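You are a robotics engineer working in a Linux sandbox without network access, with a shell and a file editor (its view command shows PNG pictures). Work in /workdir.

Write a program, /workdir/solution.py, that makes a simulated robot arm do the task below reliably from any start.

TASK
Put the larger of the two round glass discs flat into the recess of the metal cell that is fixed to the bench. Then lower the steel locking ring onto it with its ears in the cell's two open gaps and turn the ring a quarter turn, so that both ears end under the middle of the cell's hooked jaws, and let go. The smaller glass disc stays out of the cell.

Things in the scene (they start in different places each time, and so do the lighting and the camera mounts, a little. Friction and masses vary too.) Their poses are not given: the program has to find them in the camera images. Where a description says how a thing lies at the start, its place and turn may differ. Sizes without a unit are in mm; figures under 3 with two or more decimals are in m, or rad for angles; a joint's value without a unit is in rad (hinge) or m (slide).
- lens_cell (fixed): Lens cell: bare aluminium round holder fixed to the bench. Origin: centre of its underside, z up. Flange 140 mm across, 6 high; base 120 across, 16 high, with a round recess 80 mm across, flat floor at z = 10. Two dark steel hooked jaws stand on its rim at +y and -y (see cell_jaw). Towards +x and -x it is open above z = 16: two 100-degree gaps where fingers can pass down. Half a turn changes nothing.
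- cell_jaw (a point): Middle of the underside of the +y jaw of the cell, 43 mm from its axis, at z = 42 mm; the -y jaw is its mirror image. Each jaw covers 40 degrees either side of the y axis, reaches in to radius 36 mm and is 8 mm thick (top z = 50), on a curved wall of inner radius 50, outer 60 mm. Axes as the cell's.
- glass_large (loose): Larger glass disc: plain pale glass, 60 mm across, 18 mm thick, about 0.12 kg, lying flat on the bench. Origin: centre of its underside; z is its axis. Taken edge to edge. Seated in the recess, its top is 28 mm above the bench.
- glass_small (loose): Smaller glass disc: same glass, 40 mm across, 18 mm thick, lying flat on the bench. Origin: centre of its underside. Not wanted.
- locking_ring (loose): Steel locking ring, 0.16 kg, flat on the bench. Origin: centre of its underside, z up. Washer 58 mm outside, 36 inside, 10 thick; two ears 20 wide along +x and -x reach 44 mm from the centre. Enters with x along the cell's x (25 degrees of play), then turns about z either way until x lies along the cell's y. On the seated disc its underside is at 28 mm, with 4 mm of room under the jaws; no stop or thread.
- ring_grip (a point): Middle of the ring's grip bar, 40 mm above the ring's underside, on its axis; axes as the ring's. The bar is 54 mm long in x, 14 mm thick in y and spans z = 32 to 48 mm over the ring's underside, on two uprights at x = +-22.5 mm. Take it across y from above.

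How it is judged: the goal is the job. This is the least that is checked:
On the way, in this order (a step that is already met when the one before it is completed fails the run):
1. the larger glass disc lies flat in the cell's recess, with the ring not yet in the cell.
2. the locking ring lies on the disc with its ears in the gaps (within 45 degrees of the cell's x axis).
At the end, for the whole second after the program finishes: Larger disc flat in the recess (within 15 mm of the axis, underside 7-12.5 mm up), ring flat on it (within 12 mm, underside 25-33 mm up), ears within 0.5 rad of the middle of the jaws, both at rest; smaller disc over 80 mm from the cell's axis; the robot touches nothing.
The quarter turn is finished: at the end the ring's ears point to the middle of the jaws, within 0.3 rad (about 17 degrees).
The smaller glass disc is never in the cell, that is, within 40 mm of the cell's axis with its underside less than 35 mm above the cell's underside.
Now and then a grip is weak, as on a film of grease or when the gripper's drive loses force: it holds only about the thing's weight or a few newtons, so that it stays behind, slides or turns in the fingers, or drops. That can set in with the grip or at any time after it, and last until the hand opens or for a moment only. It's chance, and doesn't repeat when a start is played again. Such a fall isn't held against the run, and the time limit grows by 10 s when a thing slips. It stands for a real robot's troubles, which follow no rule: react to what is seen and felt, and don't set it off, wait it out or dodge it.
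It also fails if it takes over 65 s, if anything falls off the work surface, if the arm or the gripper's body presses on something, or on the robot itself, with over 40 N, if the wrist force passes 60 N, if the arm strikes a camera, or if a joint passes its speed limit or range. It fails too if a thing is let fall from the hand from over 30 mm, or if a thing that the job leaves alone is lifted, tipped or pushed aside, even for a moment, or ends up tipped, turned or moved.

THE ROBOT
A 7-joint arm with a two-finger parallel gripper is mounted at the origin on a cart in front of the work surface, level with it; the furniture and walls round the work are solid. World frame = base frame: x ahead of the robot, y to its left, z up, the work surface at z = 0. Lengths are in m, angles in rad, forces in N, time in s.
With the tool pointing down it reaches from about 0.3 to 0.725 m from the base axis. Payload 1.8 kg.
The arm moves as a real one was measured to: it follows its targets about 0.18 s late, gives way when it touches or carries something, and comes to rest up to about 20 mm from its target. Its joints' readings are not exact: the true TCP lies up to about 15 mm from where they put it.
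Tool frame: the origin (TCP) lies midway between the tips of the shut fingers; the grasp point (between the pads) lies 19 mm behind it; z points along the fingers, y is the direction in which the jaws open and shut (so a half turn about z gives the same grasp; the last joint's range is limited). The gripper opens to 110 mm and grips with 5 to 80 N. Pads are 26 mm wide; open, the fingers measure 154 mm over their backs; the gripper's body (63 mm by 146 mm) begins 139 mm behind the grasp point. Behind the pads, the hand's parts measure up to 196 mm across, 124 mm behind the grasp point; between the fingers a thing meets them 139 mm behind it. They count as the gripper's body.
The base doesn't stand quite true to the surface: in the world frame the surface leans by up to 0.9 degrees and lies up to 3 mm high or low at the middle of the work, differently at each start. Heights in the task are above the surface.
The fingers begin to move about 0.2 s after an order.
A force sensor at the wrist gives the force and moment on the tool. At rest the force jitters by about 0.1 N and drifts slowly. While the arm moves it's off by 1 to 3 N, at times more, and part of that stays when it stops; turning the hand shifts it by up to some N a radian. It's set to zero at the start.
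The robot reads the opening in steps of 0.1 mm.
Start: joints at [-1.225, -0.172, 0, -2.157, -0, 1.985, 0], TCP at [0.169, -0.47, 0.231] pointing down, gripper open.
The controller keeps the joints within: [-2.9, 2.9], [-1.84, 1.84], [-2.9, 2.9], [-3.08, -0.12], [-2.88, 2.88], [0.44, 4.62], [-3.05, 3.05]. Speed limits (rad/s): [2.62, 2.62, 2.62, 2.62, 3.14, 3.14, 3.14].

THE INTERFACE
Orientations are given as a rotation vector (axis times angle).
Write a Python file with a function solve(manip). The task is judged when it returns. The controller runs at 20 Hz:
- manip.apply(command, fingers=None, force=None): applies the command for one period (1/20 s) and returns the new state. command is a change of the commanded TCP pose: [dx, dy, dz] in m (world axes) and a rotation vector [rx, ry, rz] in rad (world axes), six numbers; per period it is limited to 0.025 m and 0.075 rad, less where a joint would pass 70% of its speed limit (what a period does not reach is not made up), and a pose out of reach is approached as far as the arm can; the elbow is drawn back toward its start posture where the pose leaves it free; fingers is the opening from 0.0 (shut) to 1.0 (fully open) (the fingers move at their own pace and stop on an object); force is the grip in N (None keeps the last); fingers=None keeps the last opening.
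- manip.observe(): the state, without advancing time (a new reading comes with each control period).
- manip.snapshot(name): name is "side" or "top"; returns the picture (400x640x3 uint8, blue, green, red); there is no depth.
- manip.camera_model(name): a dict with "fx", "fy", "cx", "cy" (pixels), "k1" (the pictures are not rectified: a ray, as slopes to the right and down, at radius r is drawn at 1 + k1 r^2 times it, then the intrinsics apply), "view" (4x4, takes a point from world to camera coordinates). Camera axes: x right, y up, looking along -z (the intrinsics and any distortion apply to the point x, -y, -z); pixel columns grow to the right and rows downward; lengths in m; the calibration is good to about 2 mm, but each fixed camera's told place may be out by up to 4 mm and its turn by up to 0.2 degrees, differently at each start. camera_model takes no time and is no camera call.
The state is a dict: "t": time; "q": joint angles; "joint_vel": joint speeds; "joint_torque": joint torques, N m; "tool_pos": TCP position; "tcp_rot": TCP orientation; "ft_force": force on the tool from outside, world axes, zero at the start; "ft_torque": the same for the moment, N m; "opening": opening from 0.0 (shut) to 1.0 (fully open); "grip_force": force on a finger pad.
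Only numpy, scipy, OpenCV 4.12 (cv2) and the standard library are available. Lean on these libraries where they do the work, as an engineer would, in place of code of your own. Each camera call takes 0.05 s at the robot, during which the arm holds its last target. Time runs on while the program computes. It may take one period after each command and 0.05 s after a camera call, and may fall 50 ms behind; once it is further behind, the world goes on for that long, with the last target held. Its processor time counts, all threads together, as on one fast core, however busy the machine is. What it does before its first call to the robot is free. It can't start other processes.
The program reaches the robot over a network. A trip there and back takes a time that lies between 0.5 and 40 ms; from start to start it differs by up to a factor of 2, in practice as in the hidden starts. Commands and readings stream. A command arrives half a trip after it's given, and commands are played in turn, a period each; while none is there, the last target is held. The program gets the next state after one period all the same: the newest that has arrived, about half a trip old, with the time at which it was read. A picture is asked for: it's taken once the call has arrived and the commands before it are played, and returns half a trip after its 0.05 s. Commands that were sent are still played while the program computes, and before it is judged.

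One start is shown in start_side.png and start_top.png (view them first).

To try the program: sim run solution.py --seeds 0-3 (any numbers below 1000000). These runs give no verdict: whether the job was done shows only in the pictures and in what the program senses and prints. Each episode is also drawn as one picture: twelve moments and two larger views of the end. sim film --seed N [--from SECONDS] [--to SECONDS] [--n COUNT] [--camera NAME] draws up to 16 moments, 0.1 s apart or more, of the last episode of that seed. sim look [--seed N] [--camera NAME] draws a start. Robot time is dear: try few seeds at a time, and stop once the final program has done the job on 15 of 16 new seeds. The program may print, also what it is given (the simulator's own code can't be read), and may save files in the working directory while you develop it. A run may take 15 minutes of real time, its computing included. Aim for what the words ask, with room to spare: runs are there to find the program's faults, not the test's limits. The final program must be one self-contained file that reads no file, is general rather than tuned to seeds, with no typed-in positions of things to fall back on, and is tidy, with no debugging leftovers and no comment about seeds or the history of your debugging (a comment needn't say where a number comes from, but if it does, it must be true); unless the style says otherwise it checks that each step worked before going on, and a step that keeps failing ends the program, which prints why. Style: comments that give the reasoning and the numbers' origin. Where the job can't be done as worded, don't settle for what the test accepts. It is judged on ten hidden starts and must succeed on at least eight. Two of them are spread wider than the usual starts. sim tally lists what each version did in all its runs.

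View /workdir/start_side.png

View /workdir/start_top.png

```bash
cd /workdir; ls -la; sim --help; sim run --help; sim look --help; sim film --help; nproc; python3 -V
```

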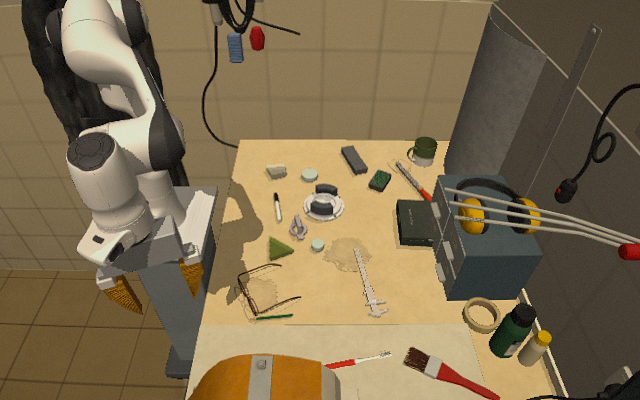

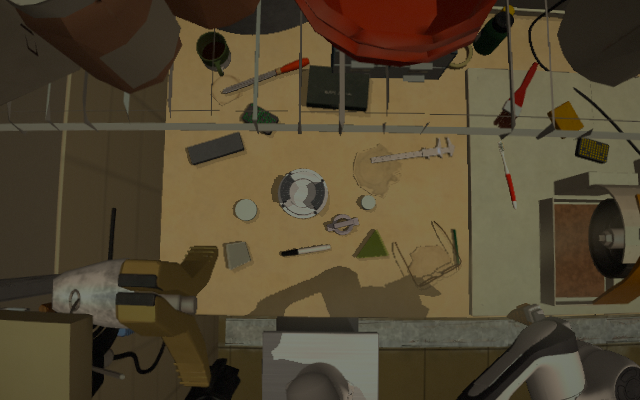

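```text
total 748
drwxr-xr-x  3 agent agent   4096 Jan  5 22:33 .
drwxr-xr-x 23 root  root    4096 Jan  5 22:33 ..
drwxr-xr-x  2 agent agent   4096 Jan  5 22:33 pics
-rw-r--r--  1 agent agent 439244 Jan  1  1970 start_side.png
-rw-r--r--  1 agent agent 310395 Jan  1  1970 start_top.png
usage: sim [-h] {run,look,film,tally} ...

positional arguments:
  {run,look,film,tally}

options:
  -h, --help            show this help message and exit
usage: sim run [-h] [--seeds SEEDS] [--film] program

positional arguments:
  program

options:
  -h, --help     show this help message and exit
  --seeds SEEDS
  --film
usage: sim look [-h] [--seed SEED] [--camera CAMERA]

options:
  -h, --help       show this help message and exit
  --seed SEED
  --camera CAMERA
usage: sim film [-h] [--seed SEED] [--from START] [--to STOP] [--n N]
                [--camera CAMERA]

options:
  -h, --help       show this help message and exit
  --seed SEED
  --from START
  --to STOP
  --n N
  --camera CAMERA
4
Python 3.13.15
```

```bash
cd /workdir; mkdir -p data; cat > cap.py <<'E'
import numpy as np, cv2, pickle, time, os
def solve(m):
    d={'cam':{n:m.camera_model(n) for n in('side','top')},'img':{n:[m.snapshot(n) for _ in range(3)] for n in('side','top')},'s':m.observe()}
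    print(d['cam'],d['s'])
    pickle.dump(d,open('data/cap_%d.pkl'%(time.time()*1000),'wb'))
E
time sim run cap.py --seeds 0-1; time sim look --seed 2; sim look --seed 3 --camera top; ls pics data; sim tally
```

```text
seed 0: ran (1.72 s)
  peaks (forces smoothed over 0.04 s; joint_speed as a share of its limit): {'wrist_N': 0.05, 'joint_speed': 0.0}
  printed:
    {'side': {'fx': 410.5401935018727, 'fy': 410.5401935018727, 'cx': 315.81021502825774, 'cy': 197.9510417643968, 'k1': -0.08220179733102713, 'view': array([[ 0.99867573, -0.04853812, -0.01705377, -0.51289631],
           [ 0.04572328,  0.68543752,  0.72669442, -0.06553218],
           [-0.02358308, -0.72651184,  0.68674914, -1.33946398],
           [ 0.        ,  0.        ,  0.        ,  1.        ]])}, 'top': {'fx': 497.05878148236263, 'fy': 497.05878148236263, 'cx': 315.37421253537497, 'cy': 199.51477488719974, 'k1': -0.12207559303654907, 'view': array([[ 0.00409189, -0.999971  , -0.00642378,  0.02056799],
           [ 0.99574787,  0.00348325,  0.09205454, -0.53604688],
           [-0.0920295 , -0.00677314,  0.99573325, -1.32492768],
           [ 0.        ,  0.        ,  0.        ,  1.        ]])}} {'t': 0.4167, 'q': array([-1.22499923e+00, -1.68724769e-01,  1.73344420e-06, -2.15892311e+00,
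            2.23259027e-06,  1.98509742e+00, -3.96144493e-07]), 'joint_vel': array([ 0.00275119, -0.00226002,  0.00148393, -0.00284013,  0.00466834,
           -0.00144   , -0.00243024]), 'joint_torque': array([ -0.08095855, -27.58690727,  -0.25790643,  25.70819277,
             0.84771426,   2.79581533,   0.06511426]), 'tool_pos': array([ 0.16906838, -0.46927444,  0.22860183]), 'tcp_rot': array([-2.56808839,  1.80445481,  0.00654824]), 'ft_force': array([-0.2211985 , -0.06532882, -0.05283291]), 'ft_torque': array([ 0.0035929 ,  0.00450806, -0.0032573 ]), 'grip_force': 0.0, 'opening': 1.0005339366515835}
seed 1: ran (1.7 s)
  peaks (forces smoothed over 0.04 s; joint_speed as a share of its limit): {'wrist_N': 0.07, 'joint_speed': 0.0}
  printed:
    {'side': {'fx': 410.5401935018727, 'fy': 410.5401935018727, 'cx': 315.81021502825774, 'cy': 197.9510417643968, 'k1': -0.08220179733102713, 'view': array([[ 0.99951961, -0.02341421, -0.02030596, -0.51485563],
           [ 0.03093451,  0.71350317,  0.69996878, -0.03731413],
           [-0.00190085, -0.70026067,  0.71388471, -1.3618248 ],
           [ 0.        ,  0.        ,  0.        ,  1.        ]])}, 'top': {'fx': 497.05878148236263, 'fy': 497.05878148236263, 'cx': 315.37421253537497, 'cy': 199.51477488719974, 'k1': -0.12207559303654907, 'view': array([[-0.01926112, -0.99978496,  0.00768357,  0.01237115],
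           [ 0.99829138, -0.01880718,  0.05532278, -0.50504194],
           [-0.05516637,  0.00873602,  0.99843896, -1.33841163],
           [ 0.        ,  0.        ,  0.        ,  1.        ]])}} {'t': 0.3917, 'q': array([-1.22500089e+00, -1.68739724e-01, -1.48910400e-06, -2.15893023e+00,
           -1.14723398e-06,  1.98509521e+00, -3.33535911e-07]), 'joint_vel': array([-0.00163615,  0.00065702,  0.00139572, -0.00248111,  0.00117856,
           -0.00048295,  0.00195731]), 'joint_torque': array([  0.33512333, -27.60104617,   0.23078035,  25.68274145,
             0.77790413,   2.8122225 ,   0.13117579]), 'tool_pos': array([ 0.1690645 , -0.46927343,  0.22860575]), 'tcp_rot': array([-2.56808956,  1.80446239,  0.00654332]), 'ft_force': array([-0.08290613,  0.04479182, -0.07539124]), 'ft_torque': array([ 0.00473831, -0.00359546,  0.00376689]), 'grip_force': 0.0, 'opening': 1.0005339366515835}
2 run
picture: /workdir/pics/look_1.png
picture: /workdir/pics/look_2.png
data:
cap_1799188470031.pkl
cap_1799188470045.pkl

pics:
look_1.png
look_2.png
version 1, cap.py: 2 runs, on seeds 0-1; peak wrist force 0 N, highest fall 0 mm, largest shift of a thing to be left alone 0 mm
The program as it stands hasn't run.

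real	0m6.710s
user	0m0.020s
sys	0m0.004s

real	0m2.538s
user	0m0.018s
sys	0m0.007s
```

View /workdir/pics/look_1.png

View /workdir/pics/look_2.png

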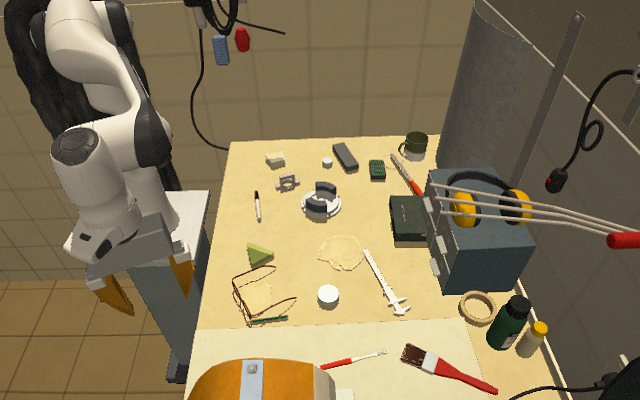

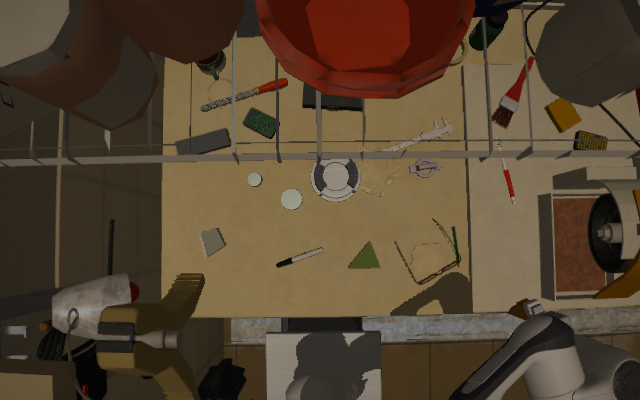

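```bash
cd /workdir; rm data/*; cat > cap.py <<'E'
import numpy as np, cv2, pickle, time, os
def solve(m):
    d={'cam':{n:m.camera_model(n) for n in('side','top')},'img':{n:[m.snapshot(n) for _ in range(3)] for n in('side','top')},'s':m.observe()}
    f='data/cap_%d.pkl'%(time.time()*1e6)
    print(f)
    pickle.dump(d,open(f,'wb'))
E
sim run cap.py --seeds 0-29 > cap.log; python3 - <<'E'
import re,os
t=open('cap.log').read()
for s,f in re.findall(r'seed (\d+):.*?(data/cap_\d+.pkl)',t,re.S): os.rename(f,'data/s%s.pkl'%s)
E
cat > common.py <<'E'
import numpy as np, cv2, pickle
def load(s): return pickle.load(open('data/s%d.pkl'%s,'rb'))
def proj(c,P):
    P=np.asarray(P,float); v=c['view']; p=P@v[:3,:3].T+v[:3,3]
    x=p[...,0]/-p[...,2]; y=p[...,1]/p[...,2]; k=1+c['k1']*(x*x+y*y)
    return np.stack([c['fx']*x*k+c['cx'],c['fy']*y*k+c['cy']],-1)
def ortho(c,img,x0,x1,y0,y1,z,res):
    X,Y=np.meshgrid(np.arange(x1,x0,-res),np.arange(y1,y0,-res),indexing='ij')
    uv=proj(c,np.stack([X,Y,X*0+z],-1)).astype(np.float32)
    return cv2.remap(img,uv[...,0],uv[...,1],cv2.INTER_CUBIC)
E
python3 - <<'E'
from common import *
for n in ('top','side'):
  for k in range(2):
    T=[]
    for s in range(k*15,k*15+15):
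        d=load(s); o=ortho(d['cam'][n],d['img'][n][0],.22,.80,-.45,.45,.015,.002)[:290,:450].copy()
        cv2.putText(o,str(s),(5,20),0,.7,(0,0,255),2);T.append(o)
    cv2.imwrite(f'pics/m_{n}{k}.png',np.vstack([np.hstack(T[i:i+3]) for i in range(0,15,3)]))
E
```

View /workdir/pics/m_top0.png

View /workdir/pics/m_top1.png

View /workdir/pics/m_side0.png

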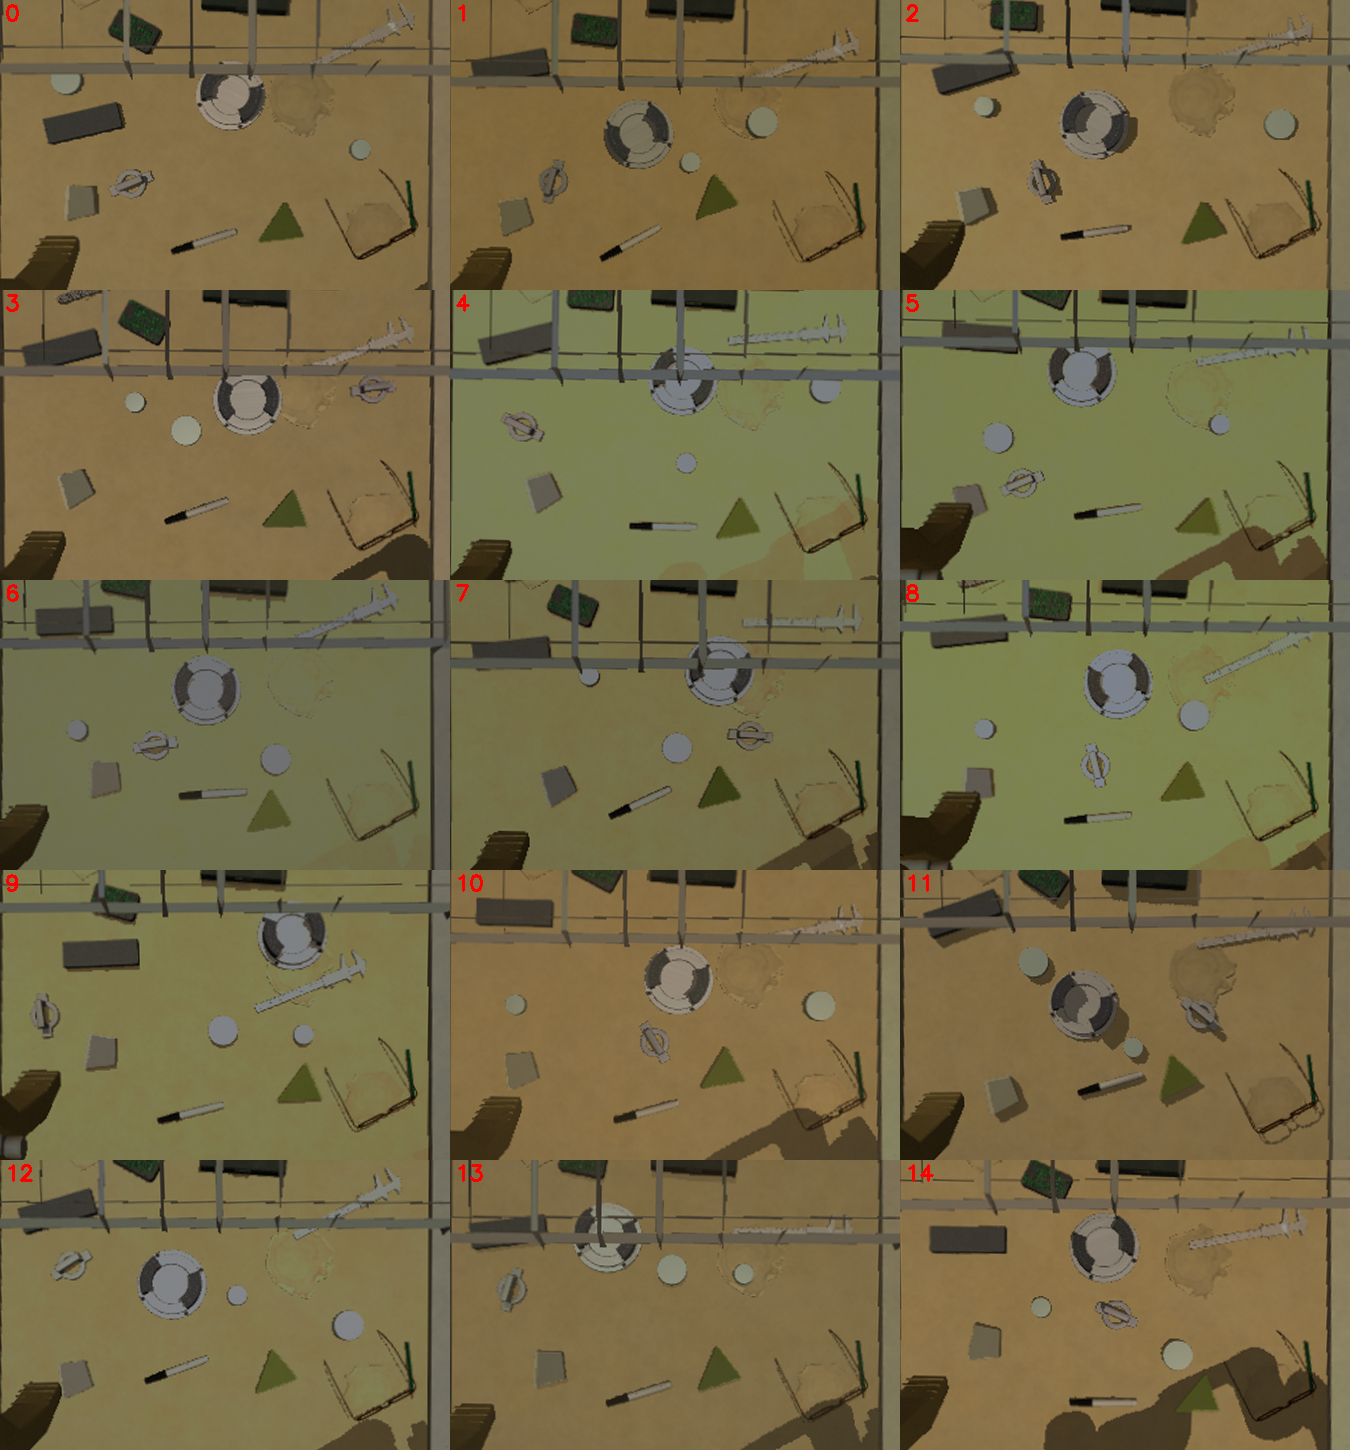

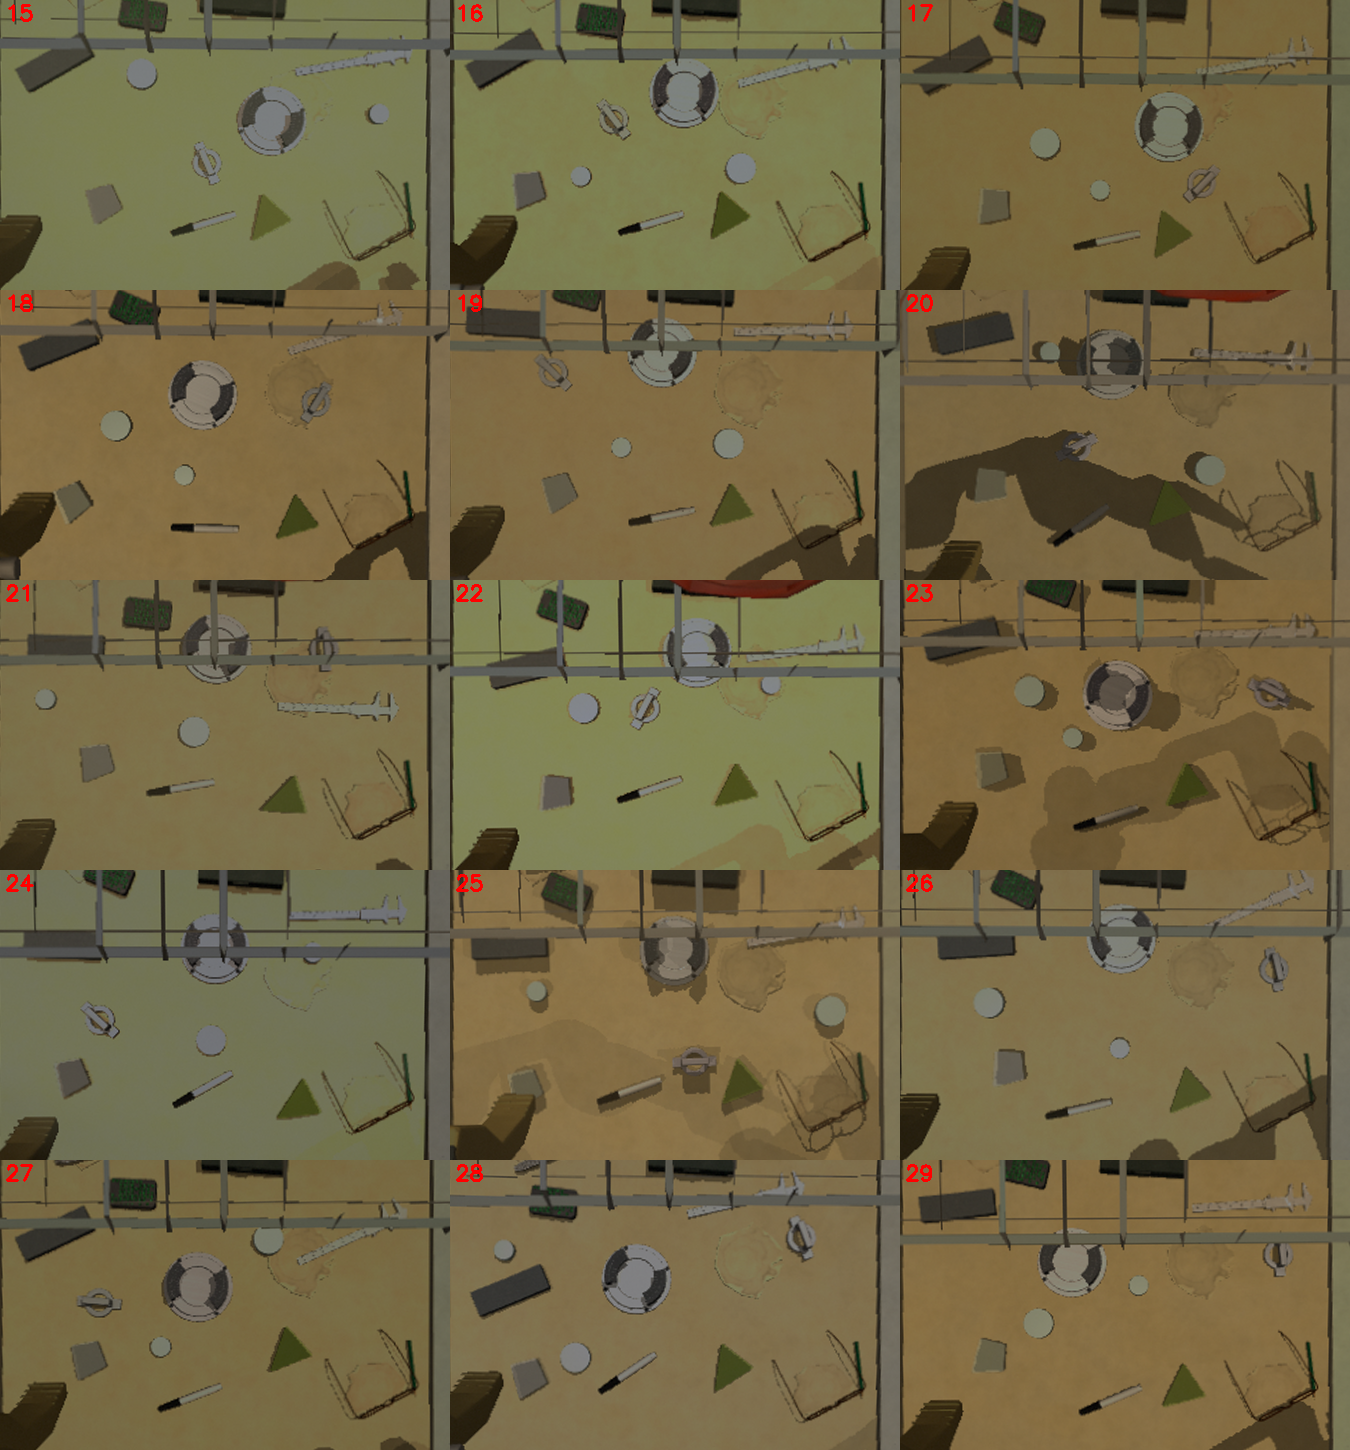

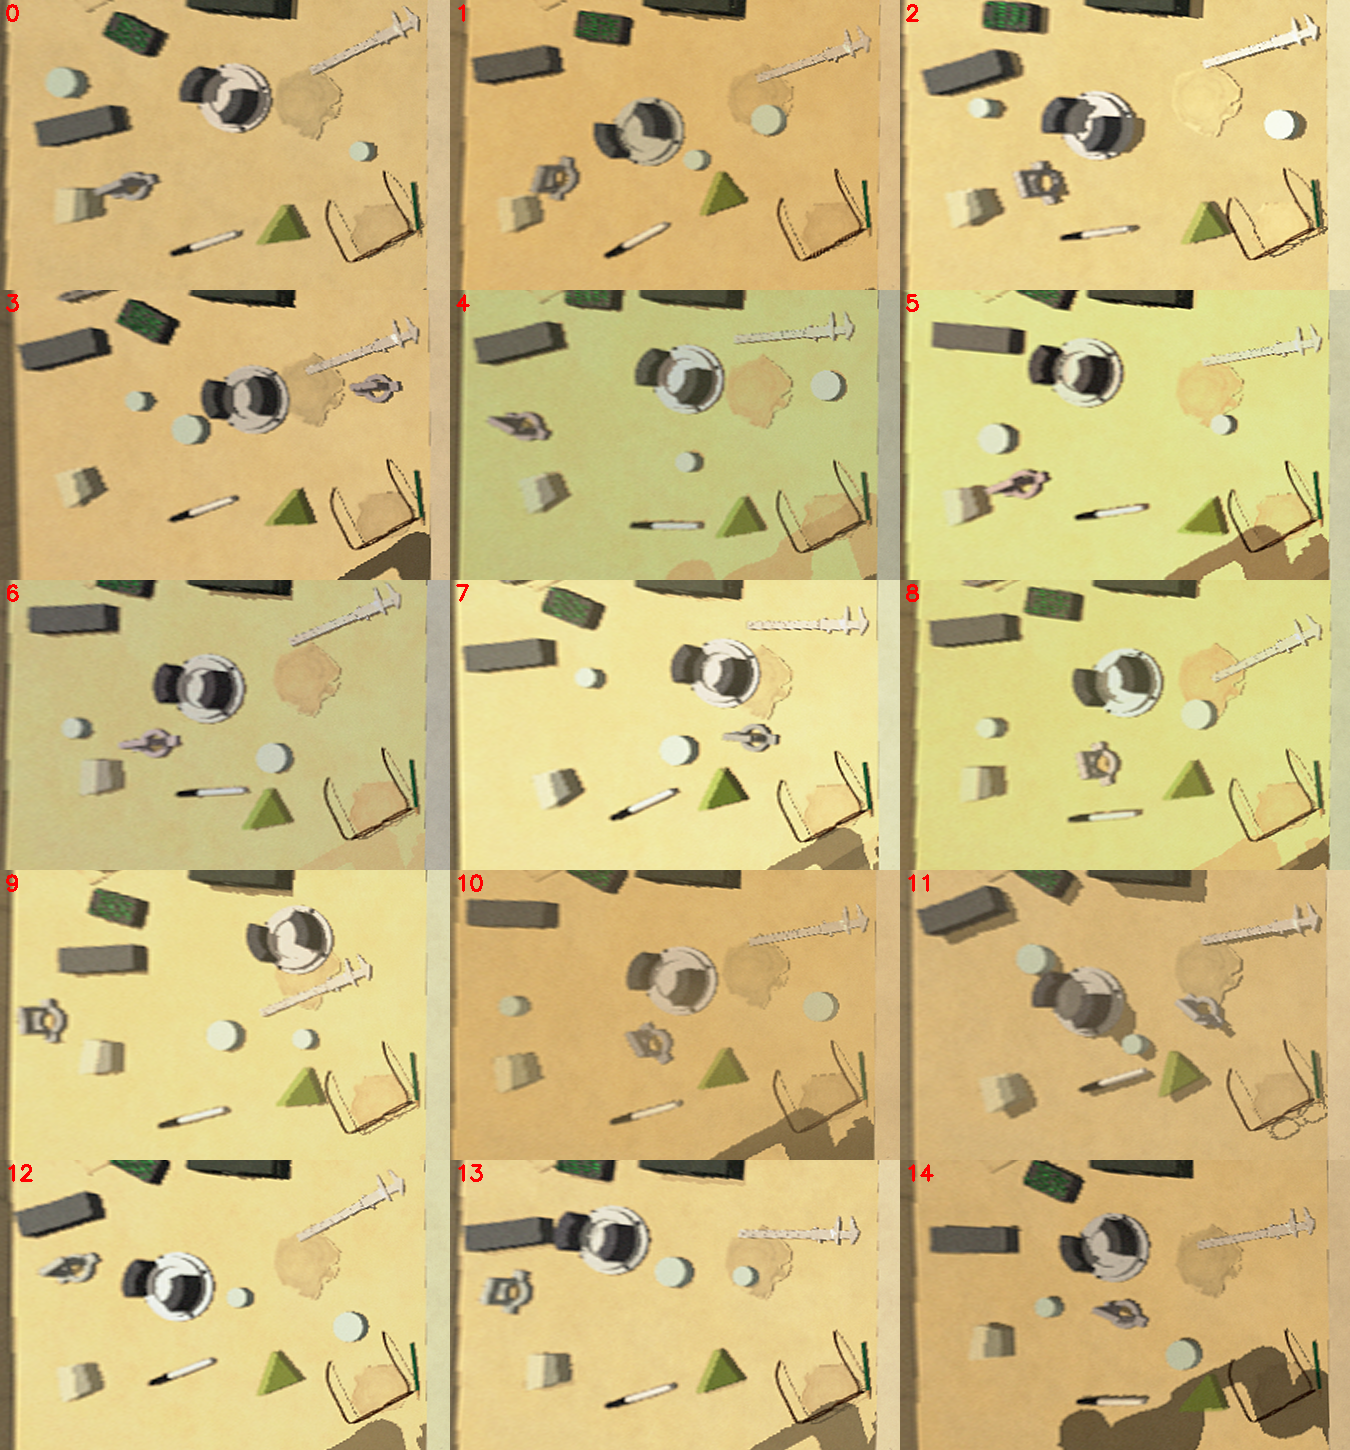

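```bash
cd /workdir; python3 - <<'E'
from common import *
rows=[]
for s in (8,20):
    d=load(s)
    t=np.mean(d['img']['top'],0)*1.6; sd=np.mean(d['img']['side'],0)
    print(np.std(np.array(d['img']['top'],float),0,ddof=1).mean(),np.std(np.array(d['img']['side'],float),0,ddof=1).mean())
    rows.append(np.hstack([cv2.resize(np.clip(t[140:260,270:390],0,255).astype('u1'),None,fx=6,fy=6,interpolation=0),cv2.resize(sd[140:260,255:375].astype('u1'),None,fx=6,fy=6,interpolation=0)]))
cv2.imwrite('pics/z.png',np.vstack(rows))
d=load(8)
cv2.imwrite('pics/z2.png',cv2.resize(d['img']['side'][0][170:350,50:250],None,fx=6,fy=6,interpolation=cv2.INTER_CUBIC))
for s in range(30):
    d=load(s); print(s,*[np.round(np.linalg.inv(d['cam'][n]['view'])[:3,3],3) for n in('top','side')], d['s']['t'],d['s']['tool_pos'].round(4))
E
```

View /workdir/pics/z.png

View /workdir/pics/z2.png

```text
0.6845079846278406 1.9753327278479151
0.6532349931147831 1.9873679074253159
0 [0.412 0.013 1.369] [ 0.484 -0.953  0.959] 0.4167 [ 0.1691 -0.4693  0.2286]
1 [0.431 0.015 1.364] [ 0.513 -0.939  0.988] 0.3917 [ 0.1691 -0.4693  0.2286]
2 [ 0.394 -0.008  1.389] [ 0.503 -0.956  0.971] 0.4 [ 0.1691 -0.4693  0.2286]
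3 [0.393 0.    1.381] [ 0.469 -0.954  0.971] 0.4333 [ 0.1691 -0.4693  0.2286]
4 [0.427 0.016 1.364] [ 0.499 -0.935  0.993] 0.3917 [ 0.1691 -0.4693  0.2286]
5 [ 0.39  -0.005  1.389] [ 0.513 -0.962  0.958] 0.4 [ 0.1691 -0.4693  0.2286]
6 [ 0.413 -0.01   1.393] [ 0.498 -0.955  0.987] 0.4417 [ 0.1691 -0.4693  0.2286]
7 [0.406 0.007 1.36 ] [ 0.479 -0.977  0.946] 0.3917 [ 0.1691 -0.4693  0.2286]
8 [0.395 0.022 1.38 ] [ 0.518 -0.935  0.981] 0.4583 [ 0.1691 -0.4693  0.2286]
9 [0.4   0.014 1.386] [ 0.512 -0.96   0.976] 0.45 [ 0.1691 -0.4693  0.2286]
10 [0.416 0.002 1.396] [ 0.508 -0.932  0.959] 0.45 [ 0.1691 -0.4693  0.2286]
11 [0.383 0.018 1.357] [ 0.482 -0.943  0.969] 0.4667 [ 0.1691 -0.4693  0.2286]
12 [0.381 0.015 1.392] [ 0.497 -0.951  0.99 ] 0.4333 [ 0.1691 -0.4693  0.2286]
13 [ 0.425 -0.008  1.369] [ 0.519 -0.967  0.963] 0.4167 [ 0.1691 -0.4693  0.2286]
14 [0.38  0.014 1.359] [ 0.51  -0.926  0.973] 0.4417 [ 0.1691 -0.4693  0.2286]
15 [ 0.388 -0.018  1.356] [ 0.513 -0.974  0.968] 0.4583 [ 0.1691 -0.4693  0.2286]
16 [0.391 0.016 1.394] [ 0.519 -0.947  0.989] 0.3833 [ 0.1691 -0.4693  0.2286]
17 [0.407 0.004 1.359] [ 0.491 -0.977  0.971] 0.4 [ 0.1691 -0.4693  0.2286]
18 [ 0.366 -0.003  1.387] [ 0.477 -0.951  0.996] 0.425 [ 0.1691 -0.4693  0.2286]
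19 [ 0.381 -0.008  1.388] [ 0.482 -0.939  0.96 ] 0.45 [ 0.1691 -0.4693  0.2286]
20 [0.407 0.032 1.385] [ 0.493 -0.95   1.005] 0.4667 [ 0.1691 -0.4693  0.2286]
21 [0.431 0.011 1.398] [ 0.516 -0.926  0.964] 0.4 [ 0.1691 -0.4693  0.2286]
22 [0.425 0.012 1.395] [ 0.496 -0.959  0.974] 0.4 [ 0.1691 -0.4693  0.2286]
23 [0.389 0.025 1.392] [ 0.492 -0.939  0.983] 0.3917 [ 0.1691 -0.4693  0.2286]
24 [ 0.399 -0.006  1.368] [ 0.507 -0.959  0.982] 0.4167 [ 0.1691 -0.4693  0.2286]
25 [0.411 0.03  1.386] [ 0.498 -0.954  1.002] 0.45 [ 0.1691 -0.4693  0.2286]
26 [ 0.397 -0.003  1.381] [ 0.501 -0.961  0.977] 0.4333 [ 0.1691 -0.4693  0.2286]
27 [ 0.387 -0.005  1.399] [ 0.498 -0.966  0.958] 0.4333 [ 0.1691 -0.4693  0.2286]
28 [0.374 0.006 1.366] [ 0.478 -0.931  0.978] 0.45 [ 0.1691 -0.4693  0.2286]
29 [0.411 0.028 1.378] [ 0.511 -0.923  0.983] 0.45 [ 0.1691 -0.4693  0.2286]
```

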